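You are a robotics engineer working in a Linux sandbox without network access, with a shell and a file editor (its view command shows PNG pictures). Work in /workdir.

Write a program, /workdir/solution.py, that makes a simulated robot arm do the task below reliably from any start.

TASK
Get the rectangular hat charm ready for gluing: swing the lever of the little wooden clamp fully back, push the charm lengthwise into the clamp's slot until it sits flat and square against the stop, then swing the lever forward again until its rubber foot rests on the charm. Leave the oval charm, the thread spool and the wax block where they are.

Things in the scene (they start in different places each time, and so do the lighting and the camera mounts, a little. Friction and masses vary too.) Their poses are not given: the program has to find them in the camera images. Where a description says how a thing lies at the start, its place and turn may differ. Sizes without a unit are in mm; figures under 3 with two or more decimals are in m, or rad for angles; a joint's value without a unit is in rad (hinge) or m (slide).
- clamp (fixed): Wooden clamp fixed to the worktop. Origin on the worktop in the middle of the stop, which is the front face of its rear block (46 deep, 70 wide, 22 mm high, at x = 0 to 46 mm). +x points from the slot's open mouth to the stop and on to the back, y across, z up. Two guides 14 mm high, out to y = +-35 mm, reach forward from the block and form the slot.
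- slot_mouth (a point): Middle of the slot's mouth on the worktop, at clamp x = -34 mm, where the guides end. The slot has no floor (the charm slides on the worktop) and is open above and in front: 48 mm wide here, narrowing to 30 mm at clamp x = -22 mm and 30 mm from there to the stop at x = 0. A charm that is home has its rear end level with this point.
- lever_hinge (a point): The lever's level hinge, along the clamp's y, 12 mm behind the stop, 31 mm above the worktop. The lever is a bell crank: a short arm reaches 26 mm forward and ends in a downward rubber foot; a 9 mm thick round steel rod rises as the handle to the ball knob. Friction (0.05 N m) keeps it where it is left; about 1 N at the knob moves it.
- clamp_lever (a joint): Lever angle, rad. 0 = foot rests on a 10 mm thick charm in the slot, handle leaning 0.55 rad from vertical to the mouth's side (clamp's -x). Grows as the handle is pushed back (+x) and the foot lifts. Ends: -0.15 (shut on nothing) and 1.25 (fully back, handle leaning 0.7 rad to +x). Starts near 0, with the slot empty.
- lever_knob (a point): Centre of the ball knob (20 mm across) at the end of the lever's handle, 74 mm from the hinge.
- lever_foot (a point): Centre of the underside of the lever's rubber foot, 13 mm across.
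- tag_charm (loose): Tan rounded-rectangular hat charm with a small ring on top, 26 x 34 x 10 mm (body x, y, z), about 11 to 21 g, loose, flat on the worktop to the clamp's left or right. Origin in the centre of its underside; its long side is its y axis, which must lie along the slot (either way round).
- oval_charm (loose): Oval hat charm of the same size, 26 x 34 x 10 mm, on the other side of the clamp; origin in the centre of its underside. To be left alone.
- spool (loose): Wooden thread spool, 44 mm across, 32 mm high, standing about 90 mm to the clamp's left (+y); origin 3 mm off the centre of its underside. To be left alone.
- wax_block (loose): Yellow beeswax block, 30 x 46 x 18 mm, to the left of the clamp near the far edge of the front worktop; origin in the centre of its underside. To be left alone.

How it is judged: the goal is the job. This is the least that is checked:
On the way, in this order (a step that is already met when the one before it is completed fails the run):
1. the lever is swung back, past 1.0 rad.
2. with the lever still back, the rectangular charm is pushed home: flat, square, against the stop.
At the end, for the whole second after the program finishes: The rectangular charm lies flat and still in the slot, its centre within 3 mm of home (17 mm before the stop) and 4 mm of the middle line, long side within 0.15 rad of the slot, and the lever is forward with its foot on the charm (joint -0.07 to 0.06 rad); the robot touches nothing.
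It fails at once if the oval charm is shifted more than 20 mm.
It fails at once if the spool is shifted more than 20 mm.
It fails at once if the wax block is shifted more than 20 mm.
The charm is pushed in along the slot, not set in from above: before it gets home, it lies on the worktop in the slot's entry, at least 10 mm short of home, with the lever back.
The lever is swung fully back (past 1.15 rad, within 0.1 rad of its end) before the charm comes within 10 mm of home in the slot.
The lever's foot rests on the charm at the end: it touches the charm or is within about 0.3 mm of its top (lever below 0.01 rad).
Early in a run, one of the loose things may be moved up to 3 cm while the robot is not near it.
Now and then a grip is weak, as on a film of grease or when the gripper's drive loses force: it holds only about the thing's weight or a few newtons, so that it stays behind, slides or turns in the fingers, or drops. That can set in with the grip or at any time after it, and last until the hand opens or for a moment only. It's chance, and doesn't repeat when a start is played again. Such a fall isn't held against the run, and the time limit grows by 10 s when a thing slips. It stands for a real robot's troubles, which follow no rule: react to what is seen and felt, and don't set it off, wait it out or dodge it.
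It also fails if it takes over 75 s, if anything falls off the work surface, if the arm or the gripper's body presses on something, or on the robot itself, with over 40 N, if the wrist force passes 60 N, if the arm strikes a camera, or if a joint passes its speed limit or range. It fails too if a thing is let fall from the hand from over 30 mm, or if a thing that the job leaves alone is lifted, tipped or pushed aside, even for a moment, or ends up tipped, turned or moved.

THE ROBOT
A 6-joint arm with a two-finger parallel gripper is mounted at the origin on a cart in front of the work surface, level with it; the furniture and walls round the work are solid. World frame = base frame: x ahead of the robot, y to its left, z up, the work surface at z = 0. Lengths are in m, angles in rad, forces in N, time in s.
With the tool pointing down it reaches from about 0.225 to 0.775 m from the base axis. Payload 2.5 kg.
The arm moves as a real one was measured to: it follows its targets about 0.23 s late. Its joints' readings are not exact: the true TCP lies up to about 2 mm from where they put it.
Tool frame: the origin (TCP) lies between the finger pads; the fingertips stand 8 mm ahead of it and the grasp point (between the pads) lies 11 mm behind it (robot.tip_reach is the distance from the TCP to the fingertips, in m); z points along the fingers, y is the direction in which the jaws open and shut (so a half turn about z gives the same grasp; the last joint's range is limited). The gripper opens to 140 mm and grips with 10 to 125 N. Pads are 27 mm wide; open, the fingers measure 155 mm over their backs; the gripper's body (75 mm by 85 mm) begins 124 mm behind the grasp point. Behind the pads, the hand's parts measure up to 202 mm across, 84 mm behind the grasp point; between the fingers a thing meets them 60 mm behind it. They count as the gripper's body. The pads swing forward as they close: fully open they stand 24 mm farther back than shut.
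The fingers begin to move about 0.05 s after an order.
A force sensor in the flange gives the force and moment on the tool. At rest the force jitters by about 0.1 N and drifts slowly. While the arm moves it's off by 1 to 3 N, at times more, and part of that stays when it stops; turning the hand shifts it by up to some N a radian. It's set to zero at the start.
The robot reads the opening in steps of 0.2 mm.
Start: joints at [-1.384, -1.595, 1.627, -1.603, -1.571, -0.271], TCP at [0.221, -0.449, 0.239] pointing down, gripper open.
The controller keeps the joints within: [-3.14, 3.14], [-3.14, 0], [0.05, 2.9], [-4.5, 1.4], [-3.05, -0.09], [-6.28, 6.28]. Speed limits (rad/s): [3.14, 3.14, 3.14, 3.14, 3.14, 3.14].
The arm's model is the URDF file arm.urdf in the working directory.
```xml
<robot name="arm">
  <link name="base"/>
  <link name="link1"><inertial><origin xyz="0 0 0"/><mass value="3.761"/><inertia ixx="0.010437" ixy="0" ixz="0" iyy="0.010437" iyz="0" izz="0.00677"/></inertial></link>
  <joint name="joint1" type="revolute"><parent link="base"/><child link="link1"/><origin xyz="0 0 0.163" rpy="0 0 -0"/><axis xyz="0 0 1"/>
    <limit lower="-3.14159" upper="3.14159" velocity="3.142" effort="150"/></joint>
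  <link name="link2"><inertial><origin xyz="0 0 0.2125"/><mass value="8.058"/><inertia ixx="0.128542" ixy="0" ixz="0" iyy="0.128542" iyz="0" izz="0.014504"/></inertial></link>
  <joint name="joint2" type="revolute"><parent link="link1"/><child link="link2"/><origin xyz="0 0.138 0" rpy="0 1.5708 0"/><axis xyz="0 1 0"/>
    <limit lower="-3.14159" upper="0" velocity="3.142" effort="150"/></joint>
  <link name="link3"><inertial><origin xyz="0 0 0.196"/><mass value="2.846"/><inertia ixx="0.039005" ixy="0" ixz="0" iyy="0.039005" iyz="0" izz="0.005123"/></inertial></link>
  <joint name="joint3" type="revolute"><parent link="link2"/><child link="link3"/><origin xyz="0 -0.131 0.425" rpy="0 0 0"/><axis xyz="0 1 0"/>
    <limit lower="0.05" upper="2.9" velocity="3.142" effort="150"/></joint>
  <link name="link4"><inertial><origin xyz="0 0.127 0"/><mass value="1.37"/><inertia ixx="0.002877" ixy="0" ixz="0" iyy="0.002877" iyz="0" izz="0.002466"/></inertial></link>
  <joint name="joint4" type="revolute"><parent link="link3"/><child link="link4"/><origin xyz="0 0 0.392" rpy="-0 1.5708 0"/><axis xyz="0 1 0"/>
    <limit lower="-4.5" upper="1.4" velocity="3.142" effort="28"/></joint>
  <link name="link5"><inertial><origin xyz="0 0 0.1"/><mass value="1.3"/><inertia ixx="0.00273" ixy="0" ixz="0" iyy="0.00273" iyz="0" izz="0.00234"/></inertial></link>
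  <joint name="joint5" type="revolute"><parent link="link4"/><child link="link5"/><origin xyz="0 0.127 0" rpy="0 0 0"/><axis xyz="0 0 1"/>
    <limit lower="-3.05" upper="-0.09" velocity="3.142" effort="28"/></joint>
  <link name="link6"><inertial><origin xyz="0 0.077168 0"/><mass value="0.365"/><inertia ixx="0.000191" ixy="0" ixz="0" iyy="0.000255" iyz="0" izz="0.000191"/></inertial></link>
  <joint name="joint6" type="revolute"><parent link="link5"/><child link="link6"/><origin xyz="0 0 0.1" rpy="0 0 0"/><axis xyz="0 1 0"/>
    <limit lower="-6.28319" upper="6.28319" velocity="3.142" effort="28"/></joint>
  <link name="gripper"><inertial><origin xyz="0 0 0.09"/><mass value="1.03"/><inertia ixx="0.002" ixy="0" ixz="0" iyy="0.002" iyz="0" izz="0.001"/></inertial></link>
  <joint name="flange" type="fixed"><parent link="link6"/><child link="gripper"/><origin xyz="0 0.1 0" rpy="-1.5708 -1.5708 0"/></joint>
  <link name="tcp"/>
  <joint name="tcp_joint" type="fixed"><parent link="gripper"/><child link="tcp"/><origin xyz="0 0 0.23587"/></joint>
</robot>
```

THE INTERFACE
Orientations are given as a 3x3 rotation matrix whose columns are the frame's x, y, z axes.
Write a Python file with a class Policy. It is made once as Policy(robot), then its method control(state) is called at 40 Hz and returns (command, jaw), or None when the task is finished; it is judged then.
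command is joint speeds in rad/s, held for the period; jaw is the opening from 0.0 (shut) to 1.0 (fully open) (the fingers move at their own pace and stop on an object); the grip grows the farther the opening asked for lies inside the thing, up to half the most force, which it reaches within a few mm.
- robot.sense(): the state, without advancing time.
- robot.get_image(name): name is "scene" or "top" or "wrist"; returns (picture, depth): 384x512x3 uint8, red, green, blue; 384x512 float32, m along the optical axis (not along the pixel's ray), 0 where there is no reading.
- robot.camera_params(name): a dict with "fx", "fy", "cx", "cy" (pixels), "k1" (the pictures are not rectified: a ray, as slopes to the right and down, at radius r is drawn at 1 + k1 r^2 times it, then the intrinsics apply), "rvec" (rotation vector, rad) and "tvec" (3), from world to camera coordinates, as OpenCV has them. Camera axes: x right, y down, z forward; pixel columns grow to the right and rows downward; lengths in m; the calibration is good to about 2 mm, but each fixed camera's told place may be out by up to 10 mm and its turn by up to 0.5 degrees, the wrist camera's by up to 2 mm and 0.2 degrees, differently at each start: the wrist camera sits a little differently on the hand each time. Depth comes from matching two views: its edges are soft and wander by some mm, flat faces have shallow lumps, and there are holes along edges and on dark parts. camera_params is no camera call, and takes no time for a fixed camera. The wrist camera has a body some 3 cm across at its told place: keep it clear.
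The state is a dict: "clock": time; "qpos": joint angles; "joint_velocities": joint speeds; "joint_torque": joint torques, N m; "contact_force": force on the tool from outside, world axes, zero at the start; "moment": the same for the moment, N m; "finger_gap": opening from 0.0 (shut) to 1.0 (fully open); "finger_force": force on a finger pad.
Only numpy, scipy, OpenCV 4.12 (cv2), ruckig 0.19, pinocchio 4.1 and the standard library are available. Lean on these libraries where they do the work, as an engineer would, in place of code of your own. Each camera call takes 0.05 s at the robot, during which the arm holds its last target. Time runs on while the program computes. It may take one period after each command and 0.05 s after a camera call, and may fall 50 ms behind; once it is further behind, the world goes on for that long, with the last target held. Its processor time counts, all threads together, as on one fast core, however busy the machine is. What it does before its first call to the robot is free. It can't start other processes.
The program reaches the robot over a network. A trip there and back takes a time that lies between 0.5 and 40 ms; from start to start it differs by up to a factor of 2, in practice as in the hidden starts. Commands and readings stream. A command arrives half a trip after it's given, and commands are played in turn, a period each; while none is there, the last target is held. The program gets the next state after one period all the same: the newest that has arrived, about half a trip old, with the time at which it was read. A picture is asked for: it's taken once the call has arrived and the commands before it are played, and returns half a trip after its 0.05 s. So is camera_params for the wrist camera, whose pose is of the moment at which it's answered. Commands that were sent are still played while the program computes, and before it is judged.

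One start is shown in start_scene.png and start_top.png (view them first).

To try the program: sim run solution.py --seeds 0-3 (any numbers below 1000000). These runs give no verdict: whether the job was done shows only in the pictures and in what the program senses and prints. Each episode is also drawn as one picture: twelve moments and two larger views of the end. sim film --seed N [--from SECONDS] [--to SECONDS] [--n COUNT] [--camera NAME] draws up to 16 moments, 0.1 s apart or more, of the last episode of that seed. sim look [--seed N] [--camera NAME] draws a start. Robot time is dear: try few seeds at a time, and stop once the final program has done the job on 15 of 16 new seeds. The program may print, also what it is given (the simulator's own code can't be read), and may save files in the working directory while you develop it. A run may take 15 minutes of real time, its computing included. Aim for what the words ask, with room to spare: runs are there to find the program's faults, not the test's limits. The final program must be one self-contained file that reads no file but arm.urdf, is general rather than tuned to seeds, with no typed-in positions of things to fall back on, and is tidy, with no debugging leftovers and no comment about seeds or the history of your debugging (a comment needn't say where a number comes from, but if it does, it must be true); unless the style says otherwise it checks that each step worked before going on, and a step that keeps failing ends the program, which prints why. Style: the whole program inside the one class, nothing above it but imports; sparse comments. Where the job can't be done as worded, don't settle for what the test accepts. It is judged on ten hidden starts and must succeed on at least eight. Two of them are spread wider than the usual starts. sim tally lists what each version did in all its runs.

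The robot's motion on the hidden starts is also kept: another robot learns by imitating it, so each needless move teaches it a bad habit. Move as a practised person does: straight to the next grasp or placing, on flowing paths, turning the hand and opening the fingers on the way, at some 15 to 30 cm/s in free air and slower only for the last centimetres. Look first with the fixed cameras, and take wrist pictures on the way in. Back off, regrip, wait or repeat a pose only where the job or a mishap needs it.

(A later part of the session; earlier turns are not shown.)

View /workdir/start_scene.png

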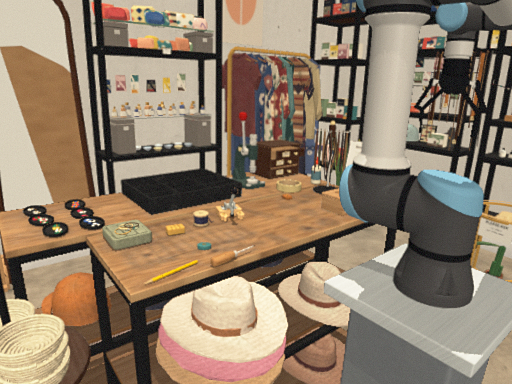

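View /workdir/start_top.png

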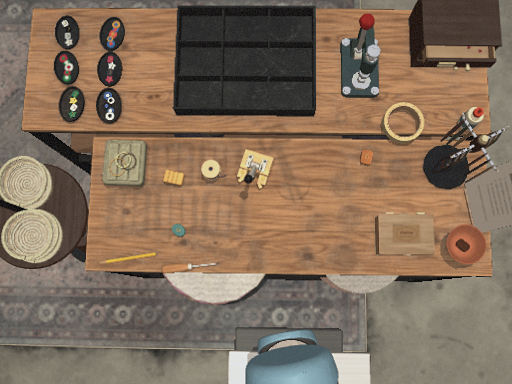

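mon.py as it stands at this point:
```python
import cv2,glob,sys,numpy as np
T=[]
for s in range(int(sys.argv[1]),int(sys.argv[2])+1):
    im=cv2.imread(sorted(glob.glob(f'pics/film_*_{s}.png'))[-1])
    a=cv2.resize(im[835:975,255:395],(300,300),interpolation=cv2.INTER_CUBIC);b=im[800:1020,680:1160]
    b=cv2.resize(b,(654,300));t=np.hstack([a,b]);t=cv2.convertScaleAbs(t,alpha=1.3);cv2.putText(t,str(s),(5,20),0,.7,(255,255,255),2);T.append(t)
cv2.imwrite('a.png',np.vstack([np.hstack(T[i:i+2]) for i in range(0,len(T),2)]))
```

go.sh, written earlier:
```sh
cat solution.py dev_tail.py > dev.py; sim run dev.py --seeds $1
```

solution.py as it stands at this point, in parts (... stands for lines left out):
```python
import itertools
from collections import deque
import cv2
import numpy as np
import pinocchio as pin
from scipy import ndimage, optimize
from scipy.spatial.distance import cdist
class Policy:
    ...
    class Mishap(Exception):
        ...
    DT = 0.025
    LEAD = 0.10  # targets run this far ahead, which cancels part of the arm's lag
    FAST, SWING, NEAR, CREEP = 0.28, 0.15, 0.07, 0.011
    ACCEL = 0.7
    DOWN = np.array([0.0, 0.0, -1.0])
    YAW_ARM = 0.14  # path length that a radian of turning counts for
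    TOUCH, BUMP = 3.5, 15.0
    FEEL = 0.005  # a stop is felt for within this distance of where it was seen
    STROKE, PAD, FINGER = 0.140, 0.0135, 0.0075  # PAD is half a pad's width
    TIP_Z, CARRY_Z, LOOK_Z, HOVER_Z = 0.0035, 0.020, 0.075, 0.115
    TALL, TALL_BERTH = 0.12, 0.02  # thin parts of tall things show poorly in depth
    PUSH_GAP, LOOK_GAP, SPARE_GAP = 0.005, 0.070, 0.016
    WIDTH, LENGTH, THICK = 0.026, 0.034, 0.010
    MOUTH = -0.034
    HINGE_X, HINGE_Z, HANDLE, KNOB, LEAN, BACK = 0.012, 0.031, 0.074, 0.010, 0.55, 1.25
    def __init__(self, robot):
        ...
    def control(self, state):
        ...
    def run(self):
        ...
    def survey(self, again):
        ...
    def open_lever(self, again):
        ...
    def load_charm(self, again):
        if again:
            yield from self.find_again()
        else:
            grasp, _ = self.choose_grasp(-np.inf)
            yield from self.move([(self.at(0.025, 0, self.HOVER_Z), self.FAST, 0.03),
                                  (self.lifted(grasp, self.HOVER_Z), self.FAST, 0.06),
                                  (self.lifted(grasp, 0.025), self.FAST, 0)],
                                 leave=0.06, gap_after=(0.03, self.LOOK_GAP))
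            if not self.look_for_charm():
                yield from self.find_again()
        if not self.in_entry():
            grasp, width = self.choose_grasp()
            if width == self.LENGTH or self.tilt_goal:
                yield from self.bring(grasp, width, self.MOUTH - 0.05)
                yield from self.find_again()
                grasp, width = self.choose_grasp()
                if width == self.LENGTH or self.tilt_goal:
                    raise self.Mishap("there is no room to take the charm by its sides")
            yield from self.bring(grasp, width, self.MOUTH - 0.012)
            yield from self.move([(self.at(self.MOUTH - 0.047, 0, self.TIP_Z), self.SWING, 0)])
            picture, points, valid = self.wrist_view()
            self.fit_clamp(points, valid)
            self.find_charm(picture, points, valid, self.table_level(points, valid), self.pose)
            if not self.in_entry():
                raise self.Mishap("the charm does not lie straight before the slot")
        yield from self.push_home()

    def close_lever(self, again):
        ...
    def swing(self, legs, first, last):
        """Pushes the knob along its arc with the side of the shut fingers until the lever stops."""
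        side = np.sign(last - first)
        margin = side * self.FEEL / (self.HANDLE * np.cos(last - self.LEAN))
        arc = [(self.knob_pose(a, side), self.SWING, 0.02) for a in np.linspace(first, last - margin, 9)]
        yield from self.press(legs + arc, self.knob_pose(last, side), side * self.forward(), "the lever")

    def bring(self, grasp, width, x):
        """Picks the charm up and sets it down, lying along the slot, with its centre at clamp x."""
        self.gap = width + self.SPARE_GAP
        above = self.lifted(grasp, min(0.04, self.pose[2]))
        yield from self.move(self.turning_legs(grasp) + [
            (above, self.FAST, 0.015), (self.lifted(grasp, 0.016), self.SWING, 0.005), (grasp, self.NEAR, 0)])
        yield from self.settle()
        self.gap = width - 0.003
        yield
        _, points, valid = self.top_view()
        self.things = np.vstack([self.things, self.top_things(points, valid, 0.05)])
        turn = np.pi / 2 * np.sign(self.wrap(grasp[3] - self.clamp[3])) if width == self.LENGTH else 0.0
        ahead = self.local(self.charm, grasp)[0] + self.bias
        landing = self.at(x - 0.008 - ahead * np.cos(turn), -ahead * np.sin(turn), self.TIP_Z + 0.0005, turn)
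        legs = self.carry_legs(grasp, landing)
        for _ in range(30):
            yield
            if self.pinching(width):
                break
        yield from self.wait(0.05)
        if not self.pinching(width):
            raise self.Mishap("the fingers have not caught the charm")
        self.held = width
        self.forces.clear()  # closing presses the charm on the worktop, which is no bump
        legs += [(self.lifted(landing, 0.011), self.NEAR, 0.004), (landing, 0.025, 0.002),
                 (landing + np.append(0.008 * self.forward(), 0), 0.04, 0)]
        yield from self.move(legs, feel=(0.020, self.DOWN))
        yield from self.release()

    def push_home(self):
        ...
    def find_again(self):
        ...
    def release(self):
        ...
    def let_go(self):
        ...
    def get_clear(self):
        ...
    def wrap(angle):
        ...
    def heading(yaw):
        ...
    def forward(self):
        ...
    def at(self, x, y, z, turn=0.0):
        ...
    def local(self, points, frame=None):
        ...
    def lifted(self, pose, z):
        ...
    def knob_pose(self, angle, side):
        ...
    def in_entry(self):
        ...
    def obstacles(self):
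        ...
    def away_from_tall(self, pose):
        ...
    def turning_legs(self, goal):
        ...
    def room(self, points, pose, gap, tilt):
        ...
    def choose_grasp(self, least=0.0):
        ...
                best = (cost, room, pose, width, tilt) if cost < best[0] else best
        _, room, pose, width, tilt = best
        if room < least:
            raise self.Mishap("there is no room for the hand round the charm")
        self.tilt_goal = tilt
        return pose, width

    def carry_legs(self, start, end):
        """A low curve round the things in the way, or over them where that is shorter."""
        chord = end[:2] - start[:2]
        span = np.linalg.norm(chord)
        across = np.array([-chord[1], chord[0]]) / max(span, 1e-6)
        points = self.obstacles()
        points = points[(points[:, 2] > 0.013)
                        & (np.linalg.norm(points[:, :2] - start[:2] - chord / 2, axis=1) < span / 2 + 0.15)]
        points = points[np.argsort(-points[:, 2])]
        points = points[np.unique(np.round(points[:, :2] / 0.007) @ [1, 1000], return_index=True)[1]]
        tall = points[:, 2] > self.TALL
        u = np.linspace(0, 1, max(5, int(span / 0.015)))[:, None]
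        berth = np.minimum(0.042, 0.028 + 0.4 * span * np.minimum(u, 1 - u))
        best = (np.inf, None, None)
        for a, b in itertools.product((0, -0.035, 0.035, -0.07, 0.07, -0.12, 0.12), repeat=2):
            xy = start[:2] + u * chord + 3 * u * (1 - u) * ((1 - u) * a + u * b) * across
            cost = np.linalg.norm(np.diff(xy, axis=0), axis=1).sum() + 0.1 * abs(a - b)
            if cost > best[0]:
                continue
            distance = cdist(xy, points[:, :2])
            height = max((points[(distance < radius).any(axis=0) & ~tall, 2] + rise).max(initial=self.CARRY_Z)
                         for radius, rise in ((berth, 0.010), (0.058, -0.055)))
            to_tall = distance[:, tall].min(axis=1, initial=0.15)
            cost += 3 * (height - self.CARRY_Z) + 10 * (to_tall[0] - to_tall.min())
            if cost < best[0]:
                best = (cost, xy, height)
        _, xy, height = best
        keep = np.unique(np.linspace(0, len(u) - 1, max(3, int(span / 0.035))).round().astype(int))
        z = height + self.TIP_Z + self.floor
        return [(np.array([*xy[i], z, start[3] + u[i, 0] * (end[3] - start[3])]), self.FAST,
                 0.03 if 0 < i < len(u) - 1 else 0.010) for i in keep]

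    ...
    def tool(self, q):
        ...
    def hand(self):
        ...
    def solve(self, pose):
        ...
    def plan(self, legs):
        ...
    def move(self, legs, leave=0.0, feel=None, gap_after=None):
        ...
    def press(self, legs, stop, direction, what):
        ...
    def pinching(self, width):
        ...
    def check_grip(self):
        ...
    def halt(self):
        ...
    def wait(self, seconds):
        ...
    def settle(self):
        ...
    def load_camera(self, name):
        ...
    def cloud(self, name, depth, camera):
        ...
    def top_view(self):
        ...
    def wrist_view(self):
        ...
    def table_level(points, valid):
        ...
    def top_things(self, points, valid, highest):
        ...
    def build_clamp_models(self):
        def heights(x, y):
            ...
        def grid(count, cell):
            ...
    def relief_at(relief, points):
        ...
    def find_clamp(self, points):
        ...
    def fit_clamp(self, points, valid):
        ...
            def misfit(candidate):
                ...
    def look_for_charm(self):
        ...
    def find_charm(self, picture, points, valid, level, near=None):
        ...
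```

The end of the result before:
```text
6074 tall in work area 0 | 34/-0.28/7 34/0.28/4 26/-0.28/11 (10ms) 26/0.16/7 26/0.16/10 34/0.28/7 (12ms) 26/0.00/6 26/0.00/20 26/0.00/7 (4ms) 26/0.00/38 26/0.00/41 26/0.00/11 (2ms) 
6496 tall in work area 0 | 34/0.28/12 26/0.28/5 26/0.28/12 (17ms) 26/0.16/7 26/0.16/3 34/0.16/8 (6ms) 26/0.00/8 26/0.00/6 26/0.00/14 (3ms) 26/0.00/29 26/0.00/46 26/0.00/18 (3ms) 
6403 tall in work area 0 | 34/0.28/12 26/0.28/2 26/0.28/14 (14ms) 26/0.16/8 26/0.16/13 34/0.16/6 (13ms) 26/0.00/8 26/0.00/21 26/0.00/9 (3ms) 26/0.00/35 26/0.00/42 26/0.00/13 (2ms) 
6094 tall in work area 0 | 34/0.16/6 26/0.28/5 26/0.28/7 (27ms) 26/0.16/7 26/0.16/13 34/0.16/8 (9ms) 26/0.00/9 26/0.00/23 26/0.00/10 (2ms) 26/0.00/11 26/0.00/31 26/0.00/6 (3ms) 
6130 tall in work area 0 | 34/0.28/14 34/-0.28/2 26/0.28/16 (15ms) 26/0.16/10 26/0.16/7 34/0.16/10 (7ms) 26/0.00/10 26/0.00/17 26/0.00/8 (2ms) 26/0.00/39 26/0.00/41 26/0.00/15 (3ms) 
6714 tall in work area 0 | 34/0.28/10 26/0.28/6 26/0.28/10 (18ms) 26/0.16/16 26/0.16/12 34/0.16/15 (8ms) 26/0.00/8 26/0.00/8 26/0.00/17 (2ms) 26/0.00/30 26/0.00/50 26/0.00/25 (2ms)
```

```bash
cd /workdir; for s in 114 110 31; do sh go.sh $s | grep -v -e ' fit ' -e 'top clamp'; done
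```

```text
seed 114: ran (20.0 s)
  peaks (forces smoothed over 0.04 s; joint_speed as a share of its limit): {'wrist_N': 10.6, 'joint_speed': 0.64}
  printed:
    0.00 charm True [ 0.5189 -0.2544  0.      0.5645] x -0.0786 y -0.2253 -0.1943 fl 0.0000
    3.88 press the lever past mm -0.6595
    3.88 grasp [ 0.5329 -0.2554  0.0023  2.1353] 0.034 room 0.0123 tilt 0.28
    5.81 charm True [ 0.5336 -0.2502  0.      0.5178] x -0.0536 y -0.2349 -0.1985 fl -0.0012
    5.81 grasp [ 0.5371 -0.2564  0.0023  2.0886] 0.034 room 0.0097 tilt 0.28
    6.58 carry z 0.0223
    8.89 grasp [ 0.4406 -0.0516  0.0023  0.1568] 0.026 room 0.0491 tilt 0.0
    10.47 charm True [ 0.4471 -0.0429  0.      0.2037] x -0.1048 y -0.0116 0.0150 fl -0.0011
    10.47 grasp [ 0.441  -0.0442  0.0024  0.2037] 0.026 room 0.0454 tilt 0.0
    11.39 carry z 0.0224
    13.34 charm True [ 0.486  -0.0383  0.      0.1574] x -0.0640 y -0.0133 0.0134 fl -0.0008
    14.80 press the charm past mm 1.4046
    15.18 charm True [ 0.5134 -0.0339  0.      0.1578] x -0.0344 y -0.0126 0.0131 fl -0.0008
    18.05 press the lever past mm 0.4161
    The charm is home and clamped.
    data/r_1799219308.311.pkl
seed 114 drawn, picture: /workdir/pics/film_41_114.png
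1 run
seed 110: ran (18.62 s)
  peaks (forces smoothed over 0.04 s; joint_speed as a share of its limit): {'wrist_N': 13.22, 'joint_speed': 0.64}
  printed:
    0.00 charm True [0.4517 0.2999 0.     0.0273] x -0.1769 y 0.1369 0.1628 fl 0.0000
    4.61 press the lever past mm 0.2399
    4.61 grasp [0.4502 0.2943 0.0041 0.0273] 0.026 room 0.0208 tilt 0.0
    6.08 charm True [0.4755 0.2775 0.     3.0519] x -0.1596 y 0.1178 0.1461 fl -0.0001
    6.08 grasp [0.4857 0.2766 0.0034 3.0519] 0.026 room 0.0092 tilt 0.0
    8.52 carry z 0.0234
    12.02 charm True [0.5675 0.1451 0.     3.1364] x -0.0662 y -0.0132 0.0135 fl 0.0008
    13.42 press the charm past mm 0.6062
    13.79 charm True [0.5974 0.1449 0.     3.1405] x -0.0349 y -0.0126 0.0131 fl 0.0008
    16.68 press the lever past mm 0.4022
    The charm is home and clamped.
    data/r_1799219374.090.pkl
seed 110 drawn, picture: /workdir/pics/film_42_110.png
1 run
seed 31: ran (21.58 s)
  peaks (forces smoothed over 0.04 s; joint_speed as a share of its limit): {'wrist_N': 13.0, 'joint_speed': 0.54}
  printed:
    0.00 charm True [ 0.5835 -0.2381  0.      1.0165] x 0.0237 y -0.1334 -0.0981 fl 0.0000
    3.56 press the lever past mm -1.7634
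    3.56 grasp [ 0.5723 -0.241   0.0042  1.0165] 0.026 room 0.01 tilt 0.16
    4.86 charm True [ 0.5681 -0.2278  0.      0.9615] x 0.0302 y -0.1215 -0.0816 fl 0.0003
    4.86 grasp [ 0.5634 -0.2346  0.0038  0.9615] 0.026 room 0.009 tilt 0.16
    5.67 carry z 0.0703
    8.87 grasp [ 0.4196 -0.1221  0.0038 -0.0266] 0.026 room 0.0159 tilt 0.0
    9.72 charm True [ 0.4363 -0.1241  0.      3.1229] x -0.1031 y -0.0146 0.0115 fl 0.0008
    9.72 grasp [ 0.429  -0.124   0.0043 -0.0187] 0.026 room 0.0143 tilt 0.0
    10.64 carry z 0.0243
    load_charm: the charm slipped from the fingers
    11.32 grasp [ 0.4268 -0.1239  0.0043 -0.02  ] 0.026 room 0.0144 tilt 0.0
    12.12 charm True [ 0.4354 -0.1257  0.      3.129 ] x -0.1038 y -0.0164 0.0100 fl 0.0008
    12.12 grasp [ 0.4281 -0.1256  0.0043 -0.0126] 0.026 room 0.0127 tilt 0.0
    13.03 carry z 0.0243
    14.98 charm True [ 0.4758 -0.1252  0.      3.1255] x -0.0629 y -0.0152 0.0111 fl 0.0008
    16.38 press the charm past mm 0.7092
    16.76 charm True [ 0.5029 -0.1259  0.      3.1122] x -0.0344 y -0.0148 0.0113 fl 0.0008
    19.63 press the lever past mm 0.4228
    The charm is home and clamped.
    data/r_1799219464.320.pkl
seed 31 drawn, picture: /workdir/pics/film_43_31.png
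1 run
```

```bash
cd /workdir; cat > ed.py <<'E'
s=open('solution.py').read()
def R(a,b):
    global s
    assert s.count(a)==1,(s.count(a),a)
    s=s.replace(a,b)
R("self.bring(grasp, width, self.MOUTH - 0.05)","self.bring(grasp, width, *self.regrip_spot(grasp, width))")
R("self.bring(grasp, width, self.MOUTH - 0.012)","self.bring(grasp, width, self.MOUTH - 0.012, 0.0)")
R("def bring(self, grasp, width, x):","def bring(self, grasp, width, x, y):")
R("with its centre at clamp x.","with its centre at clamp (x, y).")
R("        turn = np.pi / 2 * np.sign(self.wrap(grasp[3] - self.clamp[3])) if width == self.LENGTH else 0.0\n","        turn = self.landing_turn(grasp, width)\n")
R("np.cos(turn), -ahead * np.sin(turn)","np.cos(turn), y - ahead * np.sin(turn)")
R("    def carry_legs",'''    def landing_turn(self, grasp, width):
        return np.pi / 2 * np.sign(self.wrap(grasp[3] - self.clamp[3])) if width == self.LENGTH else 0.0

    def regrip_spot(self, grasp, width):
        """A free place before the slot, where a charm taken awkwardly can be put down and taken upright."""
        points, turn = self.obstacles(), self.landing_turn(grasp, width)

        def room(spot):
            x, y = spot
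            return min(0.025, self.room(points, self.at(x - 0.008, y, self.TIP_Z, turn), width + 0.01, self.tilt_goal),
                       self.room(points, self.at(x - 0.005, y, self.TIP_Z), self.WIDTH + self.SPARE_GAP, 0.0))

        return max(itertools.product((self.MOUTH - 0.05,), (0.0, 0.025, -0.025, 0.05, -0.05)), key=room)

    def carry_legs''')
R("""        def room(spot):
            x, y = spot
""","""        x = self.MOUTH - 0.05

        def room(y):
""")
R("width)\n\n        x = self.MOUTH - 0.05","width)\n        x = self.MOUTH - 0.05")
R("return max(itertools.product((self.MOUTH - 0.05,), (0.0, 0.025, -0.025, 0.05, -0.05)), key=room)","return x, max((0.0, 0.025, -0.025, 0.05, -0.05), key=room)")
open('solution.py','w').write(s)
E
python3 ed.py; awk 'length>120' solution.py; python3 -m pyflakes solution.py 2>&1 | head; sim run solution.py --seeds 31 | grep -v drawn;  sim run solution.py --seeds 200-207 | grep -v drawn; python3 mon.py 200 207
```

View /workdir/a.png

```text
seed 31: ran (19.28 s)
  peaks (forces smoothed over 0.04 s; joint_speed as a share of its limit): {'wrist_N': 12.75, 'joint_speed': 0.54}
  printed:
    The charm is home and clamped.
1 run
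seed 200: ran (15.84 s)
  peaks (forces smoothed over 0.04 s; joint_speed as a share of its limit): {'wrist_N': 11.45, 'joint_speed': 0.46}
  printed:
    The charm is home and clamped.
seed 201: ran (15.67 s)
  peaks (forces smoothed over 0.04 s; joint_speed as a share of its limit): {'wrist_N': 13.83, 'joint_speed': 0.26}
  printed:
    The charm is home and clamped.
seed 202: ran (15.97 s)
  peaks (forces smoothed over 0.04 s; joint_speed as a share of its limit): {'wrist_N': 12.02, 'joint_speed': 0.38}
  printed:
    The charm is home and clamped.
seed 203: ran (17.0 s)
  peaks (forces smoothed over 0.04 s; joint_speed as a share of its limit): {'wrist_N': 12.36, 'joint_speed': 0.4}
  printed:
    The charm is home and clamped.
seed 204: ran (16.54 s)
  peaks (forces smoothed over 0.04 s; joint_speed as a share of its limit): {'wrist_N': 12.05, 'joint_speed': 0.26}
  printed:
    The charm is home and clamped.
seed 205: ran (16.25 s)
  peaks (forces smoothed over 0.04 s; joint_speed as a share of its limit): {'wrist_N': 14.57, 'joint_speed': 0.27}
  printed:
    The charm is home and clamped.
seed 206: ran (15.77 s)
  peaks (forces smoothed over 0.04 s; joint_speed as a share of its limit): {'wrist_N': 10.71, 'joint_speed': 0.28}
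  printed:
    The charm is home and clamped.
seed 207: ran (14.92 s)
  peaks (forces smoothed over 0.04 s; joint_speed as a share of its limit): {'wrist_N': 10.37, 'joint_speed': 0.25}
  printed:
    The charm is home and clamped.
8 run
```

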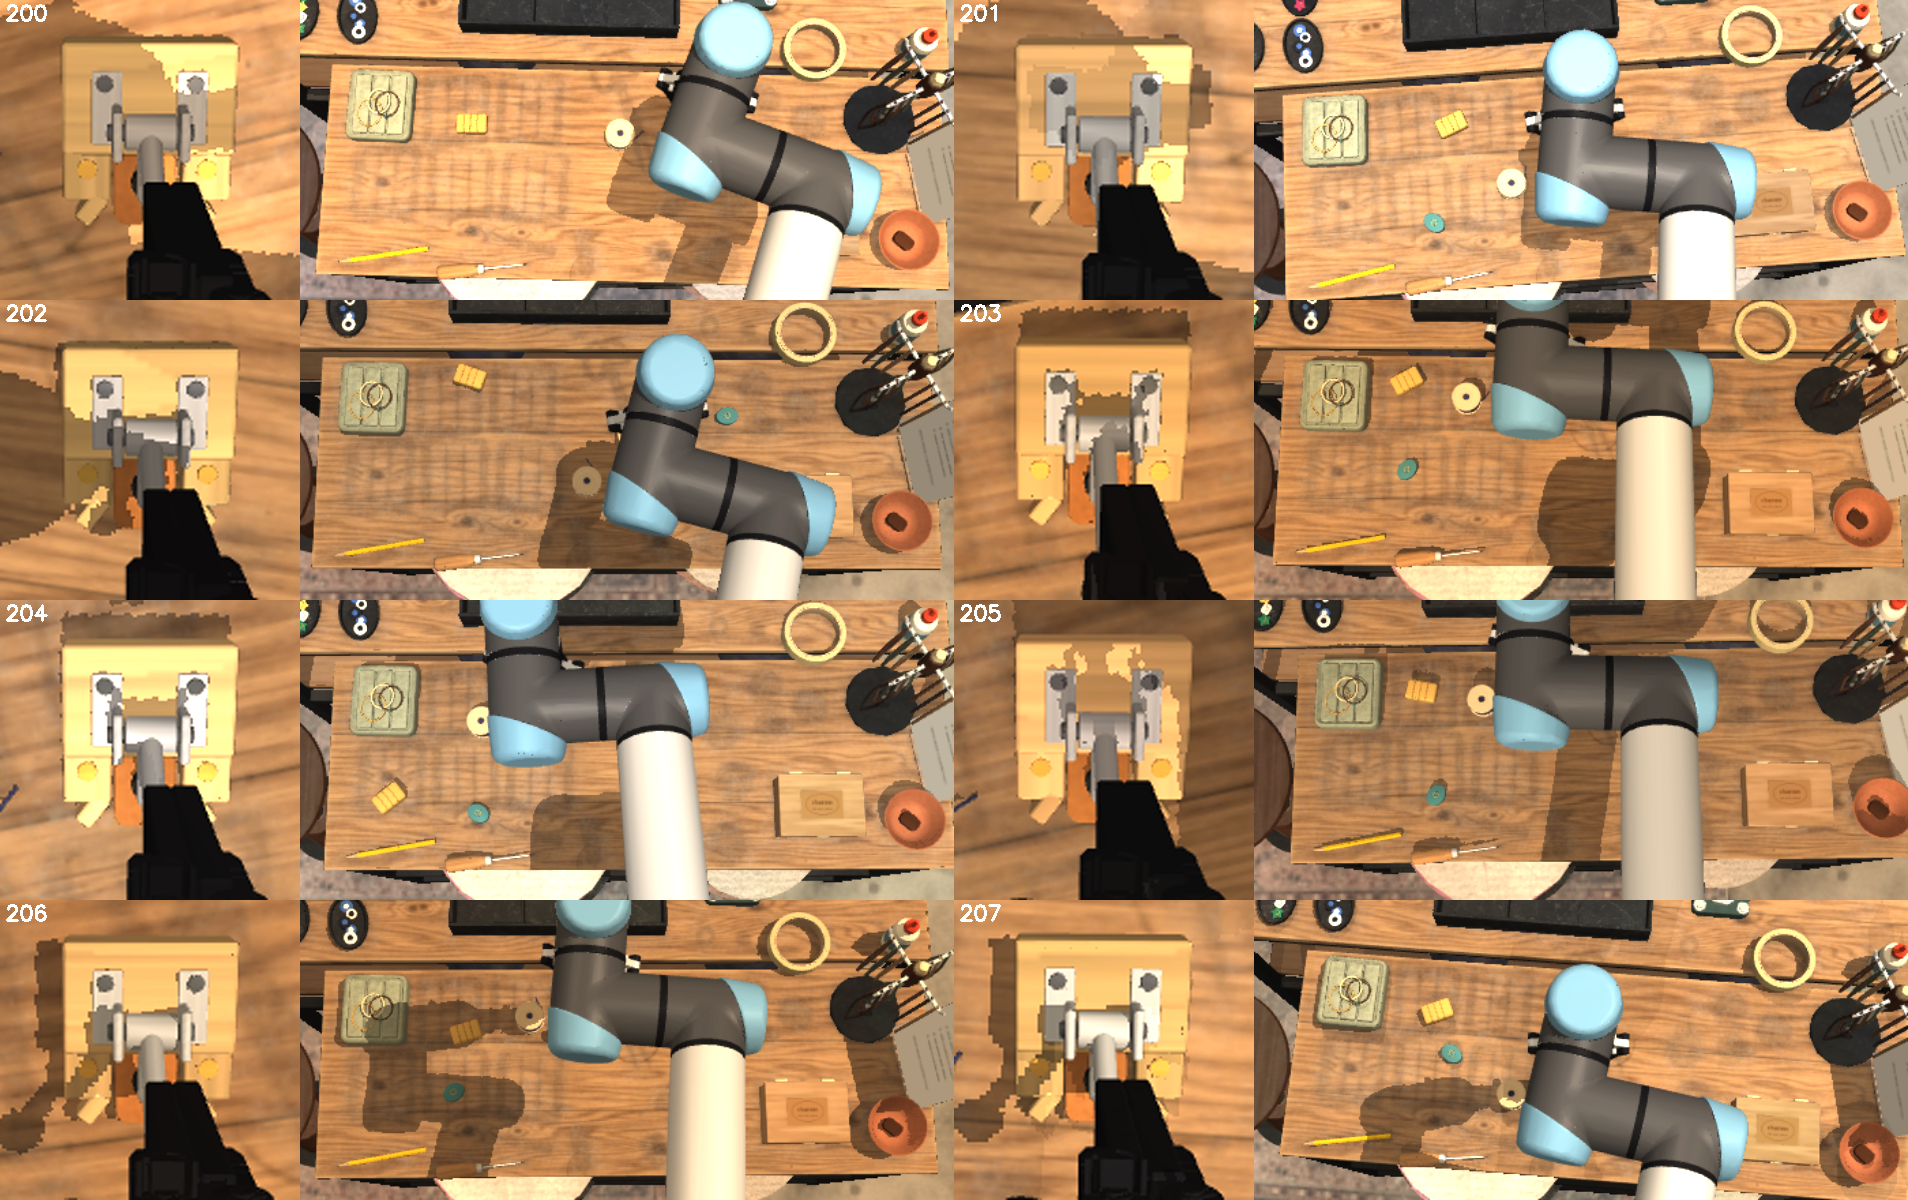

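```bash
cd /workdir; sim run solution.py --seeds 208-215 | grep -v drawn; python3 mon.py 208 215; sim tally
```

View /workdir/a.png

```text
seed 208: ran (15.82 s)
  peaks (forces smoothed over 0.04 s; joint_speed as a share of its limit): {'wrist_N': 15.32, 'joint_speed': 0.29}
  printed:
    The charm is home and clamped.
seed 209: ran (16.22 s)
  peaks (forces smoothed over 0.04 s; joint_speed as a share of its limit): {'wrist_N': 9.64, 'joint_speed': 0.26}
  printed:
    The charm is home and clamped.
seed 210: ran (16.09 s)
  peaks (forces smoothed over 0.04 s; joint_speed as a share of its limit): {'wrist_N': 10.22, 'joint_speed': 0.26}
  printed:
    The charm is home and clamped.
seed 211: ran (20.16 s)
  peaks (forces smoothed over 0.04 s; joint_speed as a share of its limit): {'wrist_N': 12.63, 'joint_speed': 0.27}
  printed:
    The charm is home and clamped.
seed 212: ran (17.15 s)
  peaks (forces smoothed over 0.04 s; joint_speed as a share of its limit): {'wrist_N': 10.36, 'joint_speed': 0.26}
  printed:
    The charm is home and clamped.
seed 213: ran (14.94 s)
  peaks (forces smoothed over 0.04 s; joint_speed as a share of its limit): {'wrist_N': 12.52, 'joint_speed': 0.43}
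  printed:
    The charm is home and clamped.
seed 214: ran (15.57 s, 0.05 s of it while the program computed)
  peaks (forces smoothed over 0.04 s; joint_speed as a share of its limit): {'wrist_N': 13.84, 'joint_speed': 0.3}
  printed:
    The charm is home and clamped.
seed 215: ran (15.57 s)
  peaks (forces smoothed over 0.04 s; joint_speed as a share of its limit): {'wrist_N': 11.24, 'joint_speed': 0.28}
  printed:
    The charm is home and clamped.
8 run
versions 1-4: 13 runs
version 5, dev_stay.py: 1 runs, on seeds 6; peak wrist force 10 N, highest fall 0 mm, largest shift of a thing to be left alone 0 mm
version 6, dev_mid.py: 1 runs, on seeds 7; peak wrist force 9 N, highest fall 3 mm, largest shift of a thing to be left alone 0 mm
version 7, dev_late.py: 1 runs, on seeds 8; peak wrist force 17 N, highest fall 12 mm, largest shift of a thing to be left alone 0 mm
version 8, dev_land.py: 1 runs, on seeds 9; peak wrist force 13 N, highest fall 23 mm, largest shift of a thing to be left alone 0 mm
version 9, dev_long.py: 1 runs, on seeds 10; peak wrist force 15 N, highest fall 12 mm, largest shift of a thing to be left alone 0 mm
version 10, dev_lost.py: 1 runs, on seeds 11; peak wrist force 13 N, highest fall 3 mm, largest shift of a thing to be left alone 0 mm
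version 11, dev_mid.py: 1 runs, on seeds 7; peak wrist force 10 N, highest fall 6 mm, largest shift of a thing to be left alone 0 mm
version 12, dev_late.py: 2 runs, on seeds 8-9; peak wrist force 15 N, highest fall 20 mm, largest shift of a thing to be left alone 0 mm
version 13, solution.py: 16 runs, on seeds 100-115; peak wrist force 39 N, highest fall 0 mm, largest shift of a thing to be left alone 0 mm
version 14, dev.py: 2 runs, on seeds 110,114; peak wrist force 39 N, highest fall 0 mm, largest shift of a thing to be left alone 0 mm
version 15, dev.py: 3 runs, on seeds 31,110,114; peak wrist force 13 N, highest fall 1 mm, largest shift of a thing to be left alone 0 mm
version 16, solution.py as it stands: 17 runs, on seeds 31,200-215; peak wrist force 15 N, highest fall 0 mm, largest shift of a thing to be left alone 0 mm
```

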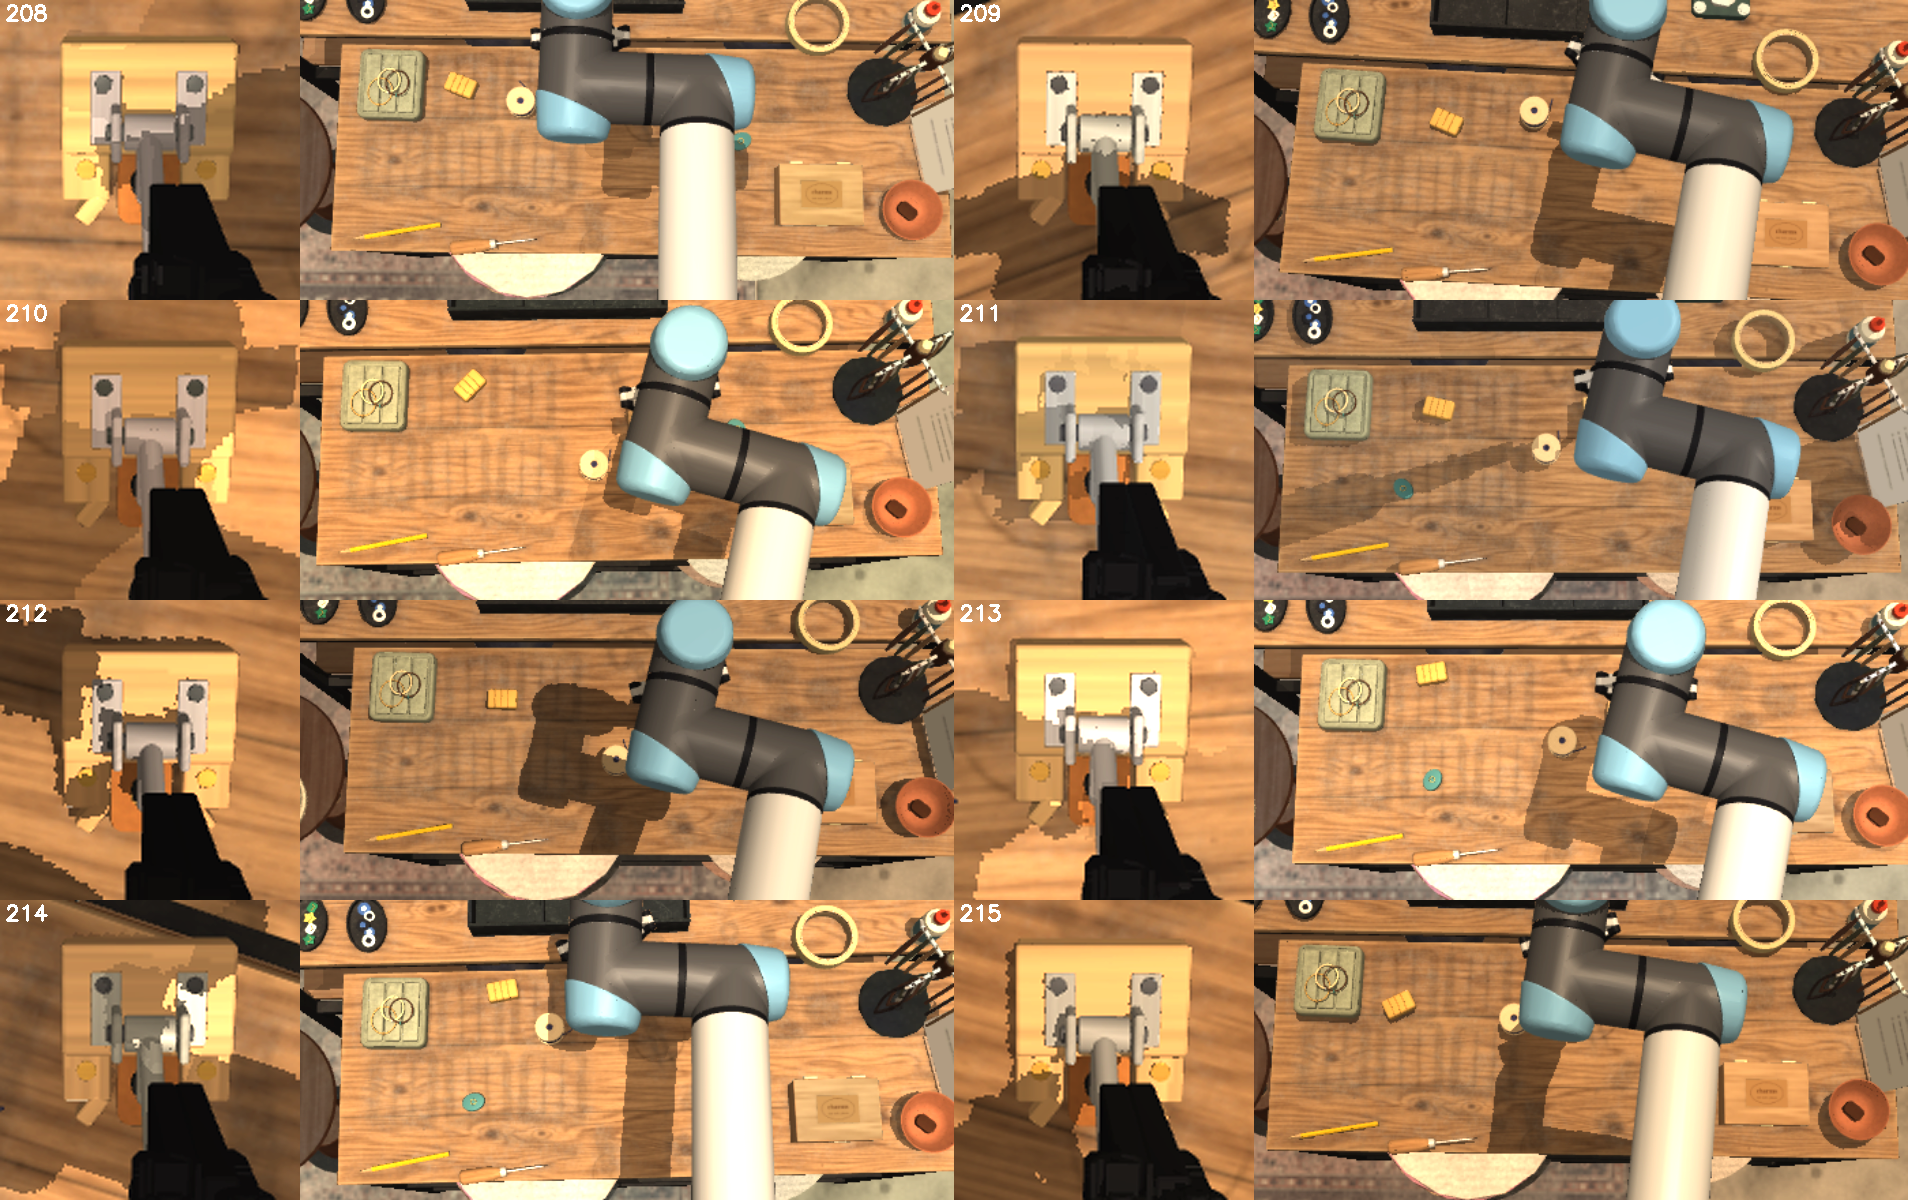

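```bash
cd /workdir; sim film --seed 211 --camera wrist --from 4.5 --to 13.5 --n 12; cp $(ls -t pics/part_*_211.png | head -1) /tmp/211.png; mkdir -p dev; mv $(ls *.py | grep -v '^solution.py$') *.sh a.png b.png c.png data dev/; rm -rf __pycache__; ls; grep -n '#' solution.py
```

View /tmp/211.png

```text
picture: /workdir/pics/part_4_211.png
arm.urdf
dev
pics
solution.py
start_scene.png
start_top.png
22:    LEAD = 0.10  # targets run this far ahead, which cancels part of the arm's lag
26:    YAW_ARM = 0.14  # path length that a radian of turning counts for
28:    FEEL = 0.005  # a stop is felt for within this distance of where it was seen
30:    STROKE, PAD, FINGER = 0.140, 0.0135, 0.0075  # PAD is half a pad's width
32:    TALL, TALL_BERTH = 0.12, 0.02  # thin parts of tall things show poorly in depth
53:        self.held = None  # the charm's size between the fingers
61:        self.bias = 0.0  # how much farther ahead of the hand things are felt than seen
82:    # The job
195:        self.forces.clear()  # closing presses the charm on the worktop, which is no bump
277:    # Where to put the hand
349:        # pads, links, body and wrist camera: centre, half sizes, and heights above the fingertips
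428:    # Motion
528:        error = (self.pose - stop)[:3] - 0.0005 * direction  # less the give under the touch
562:    # Vision
691:        self.floor = pose[2] / 2  # the joints say 0, and they are about as good as the camera
718:        lowest, least = (-0.001, -0.006) if near is None else (0.004, -0.003)  # the top camera is coarser
```

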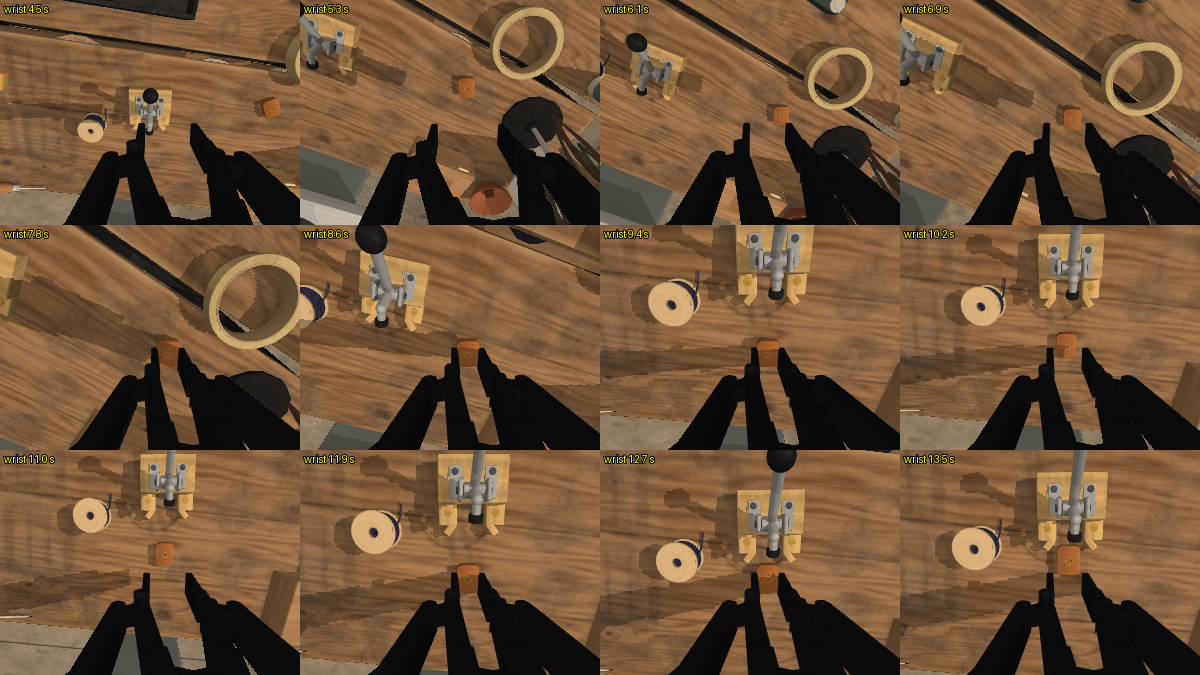

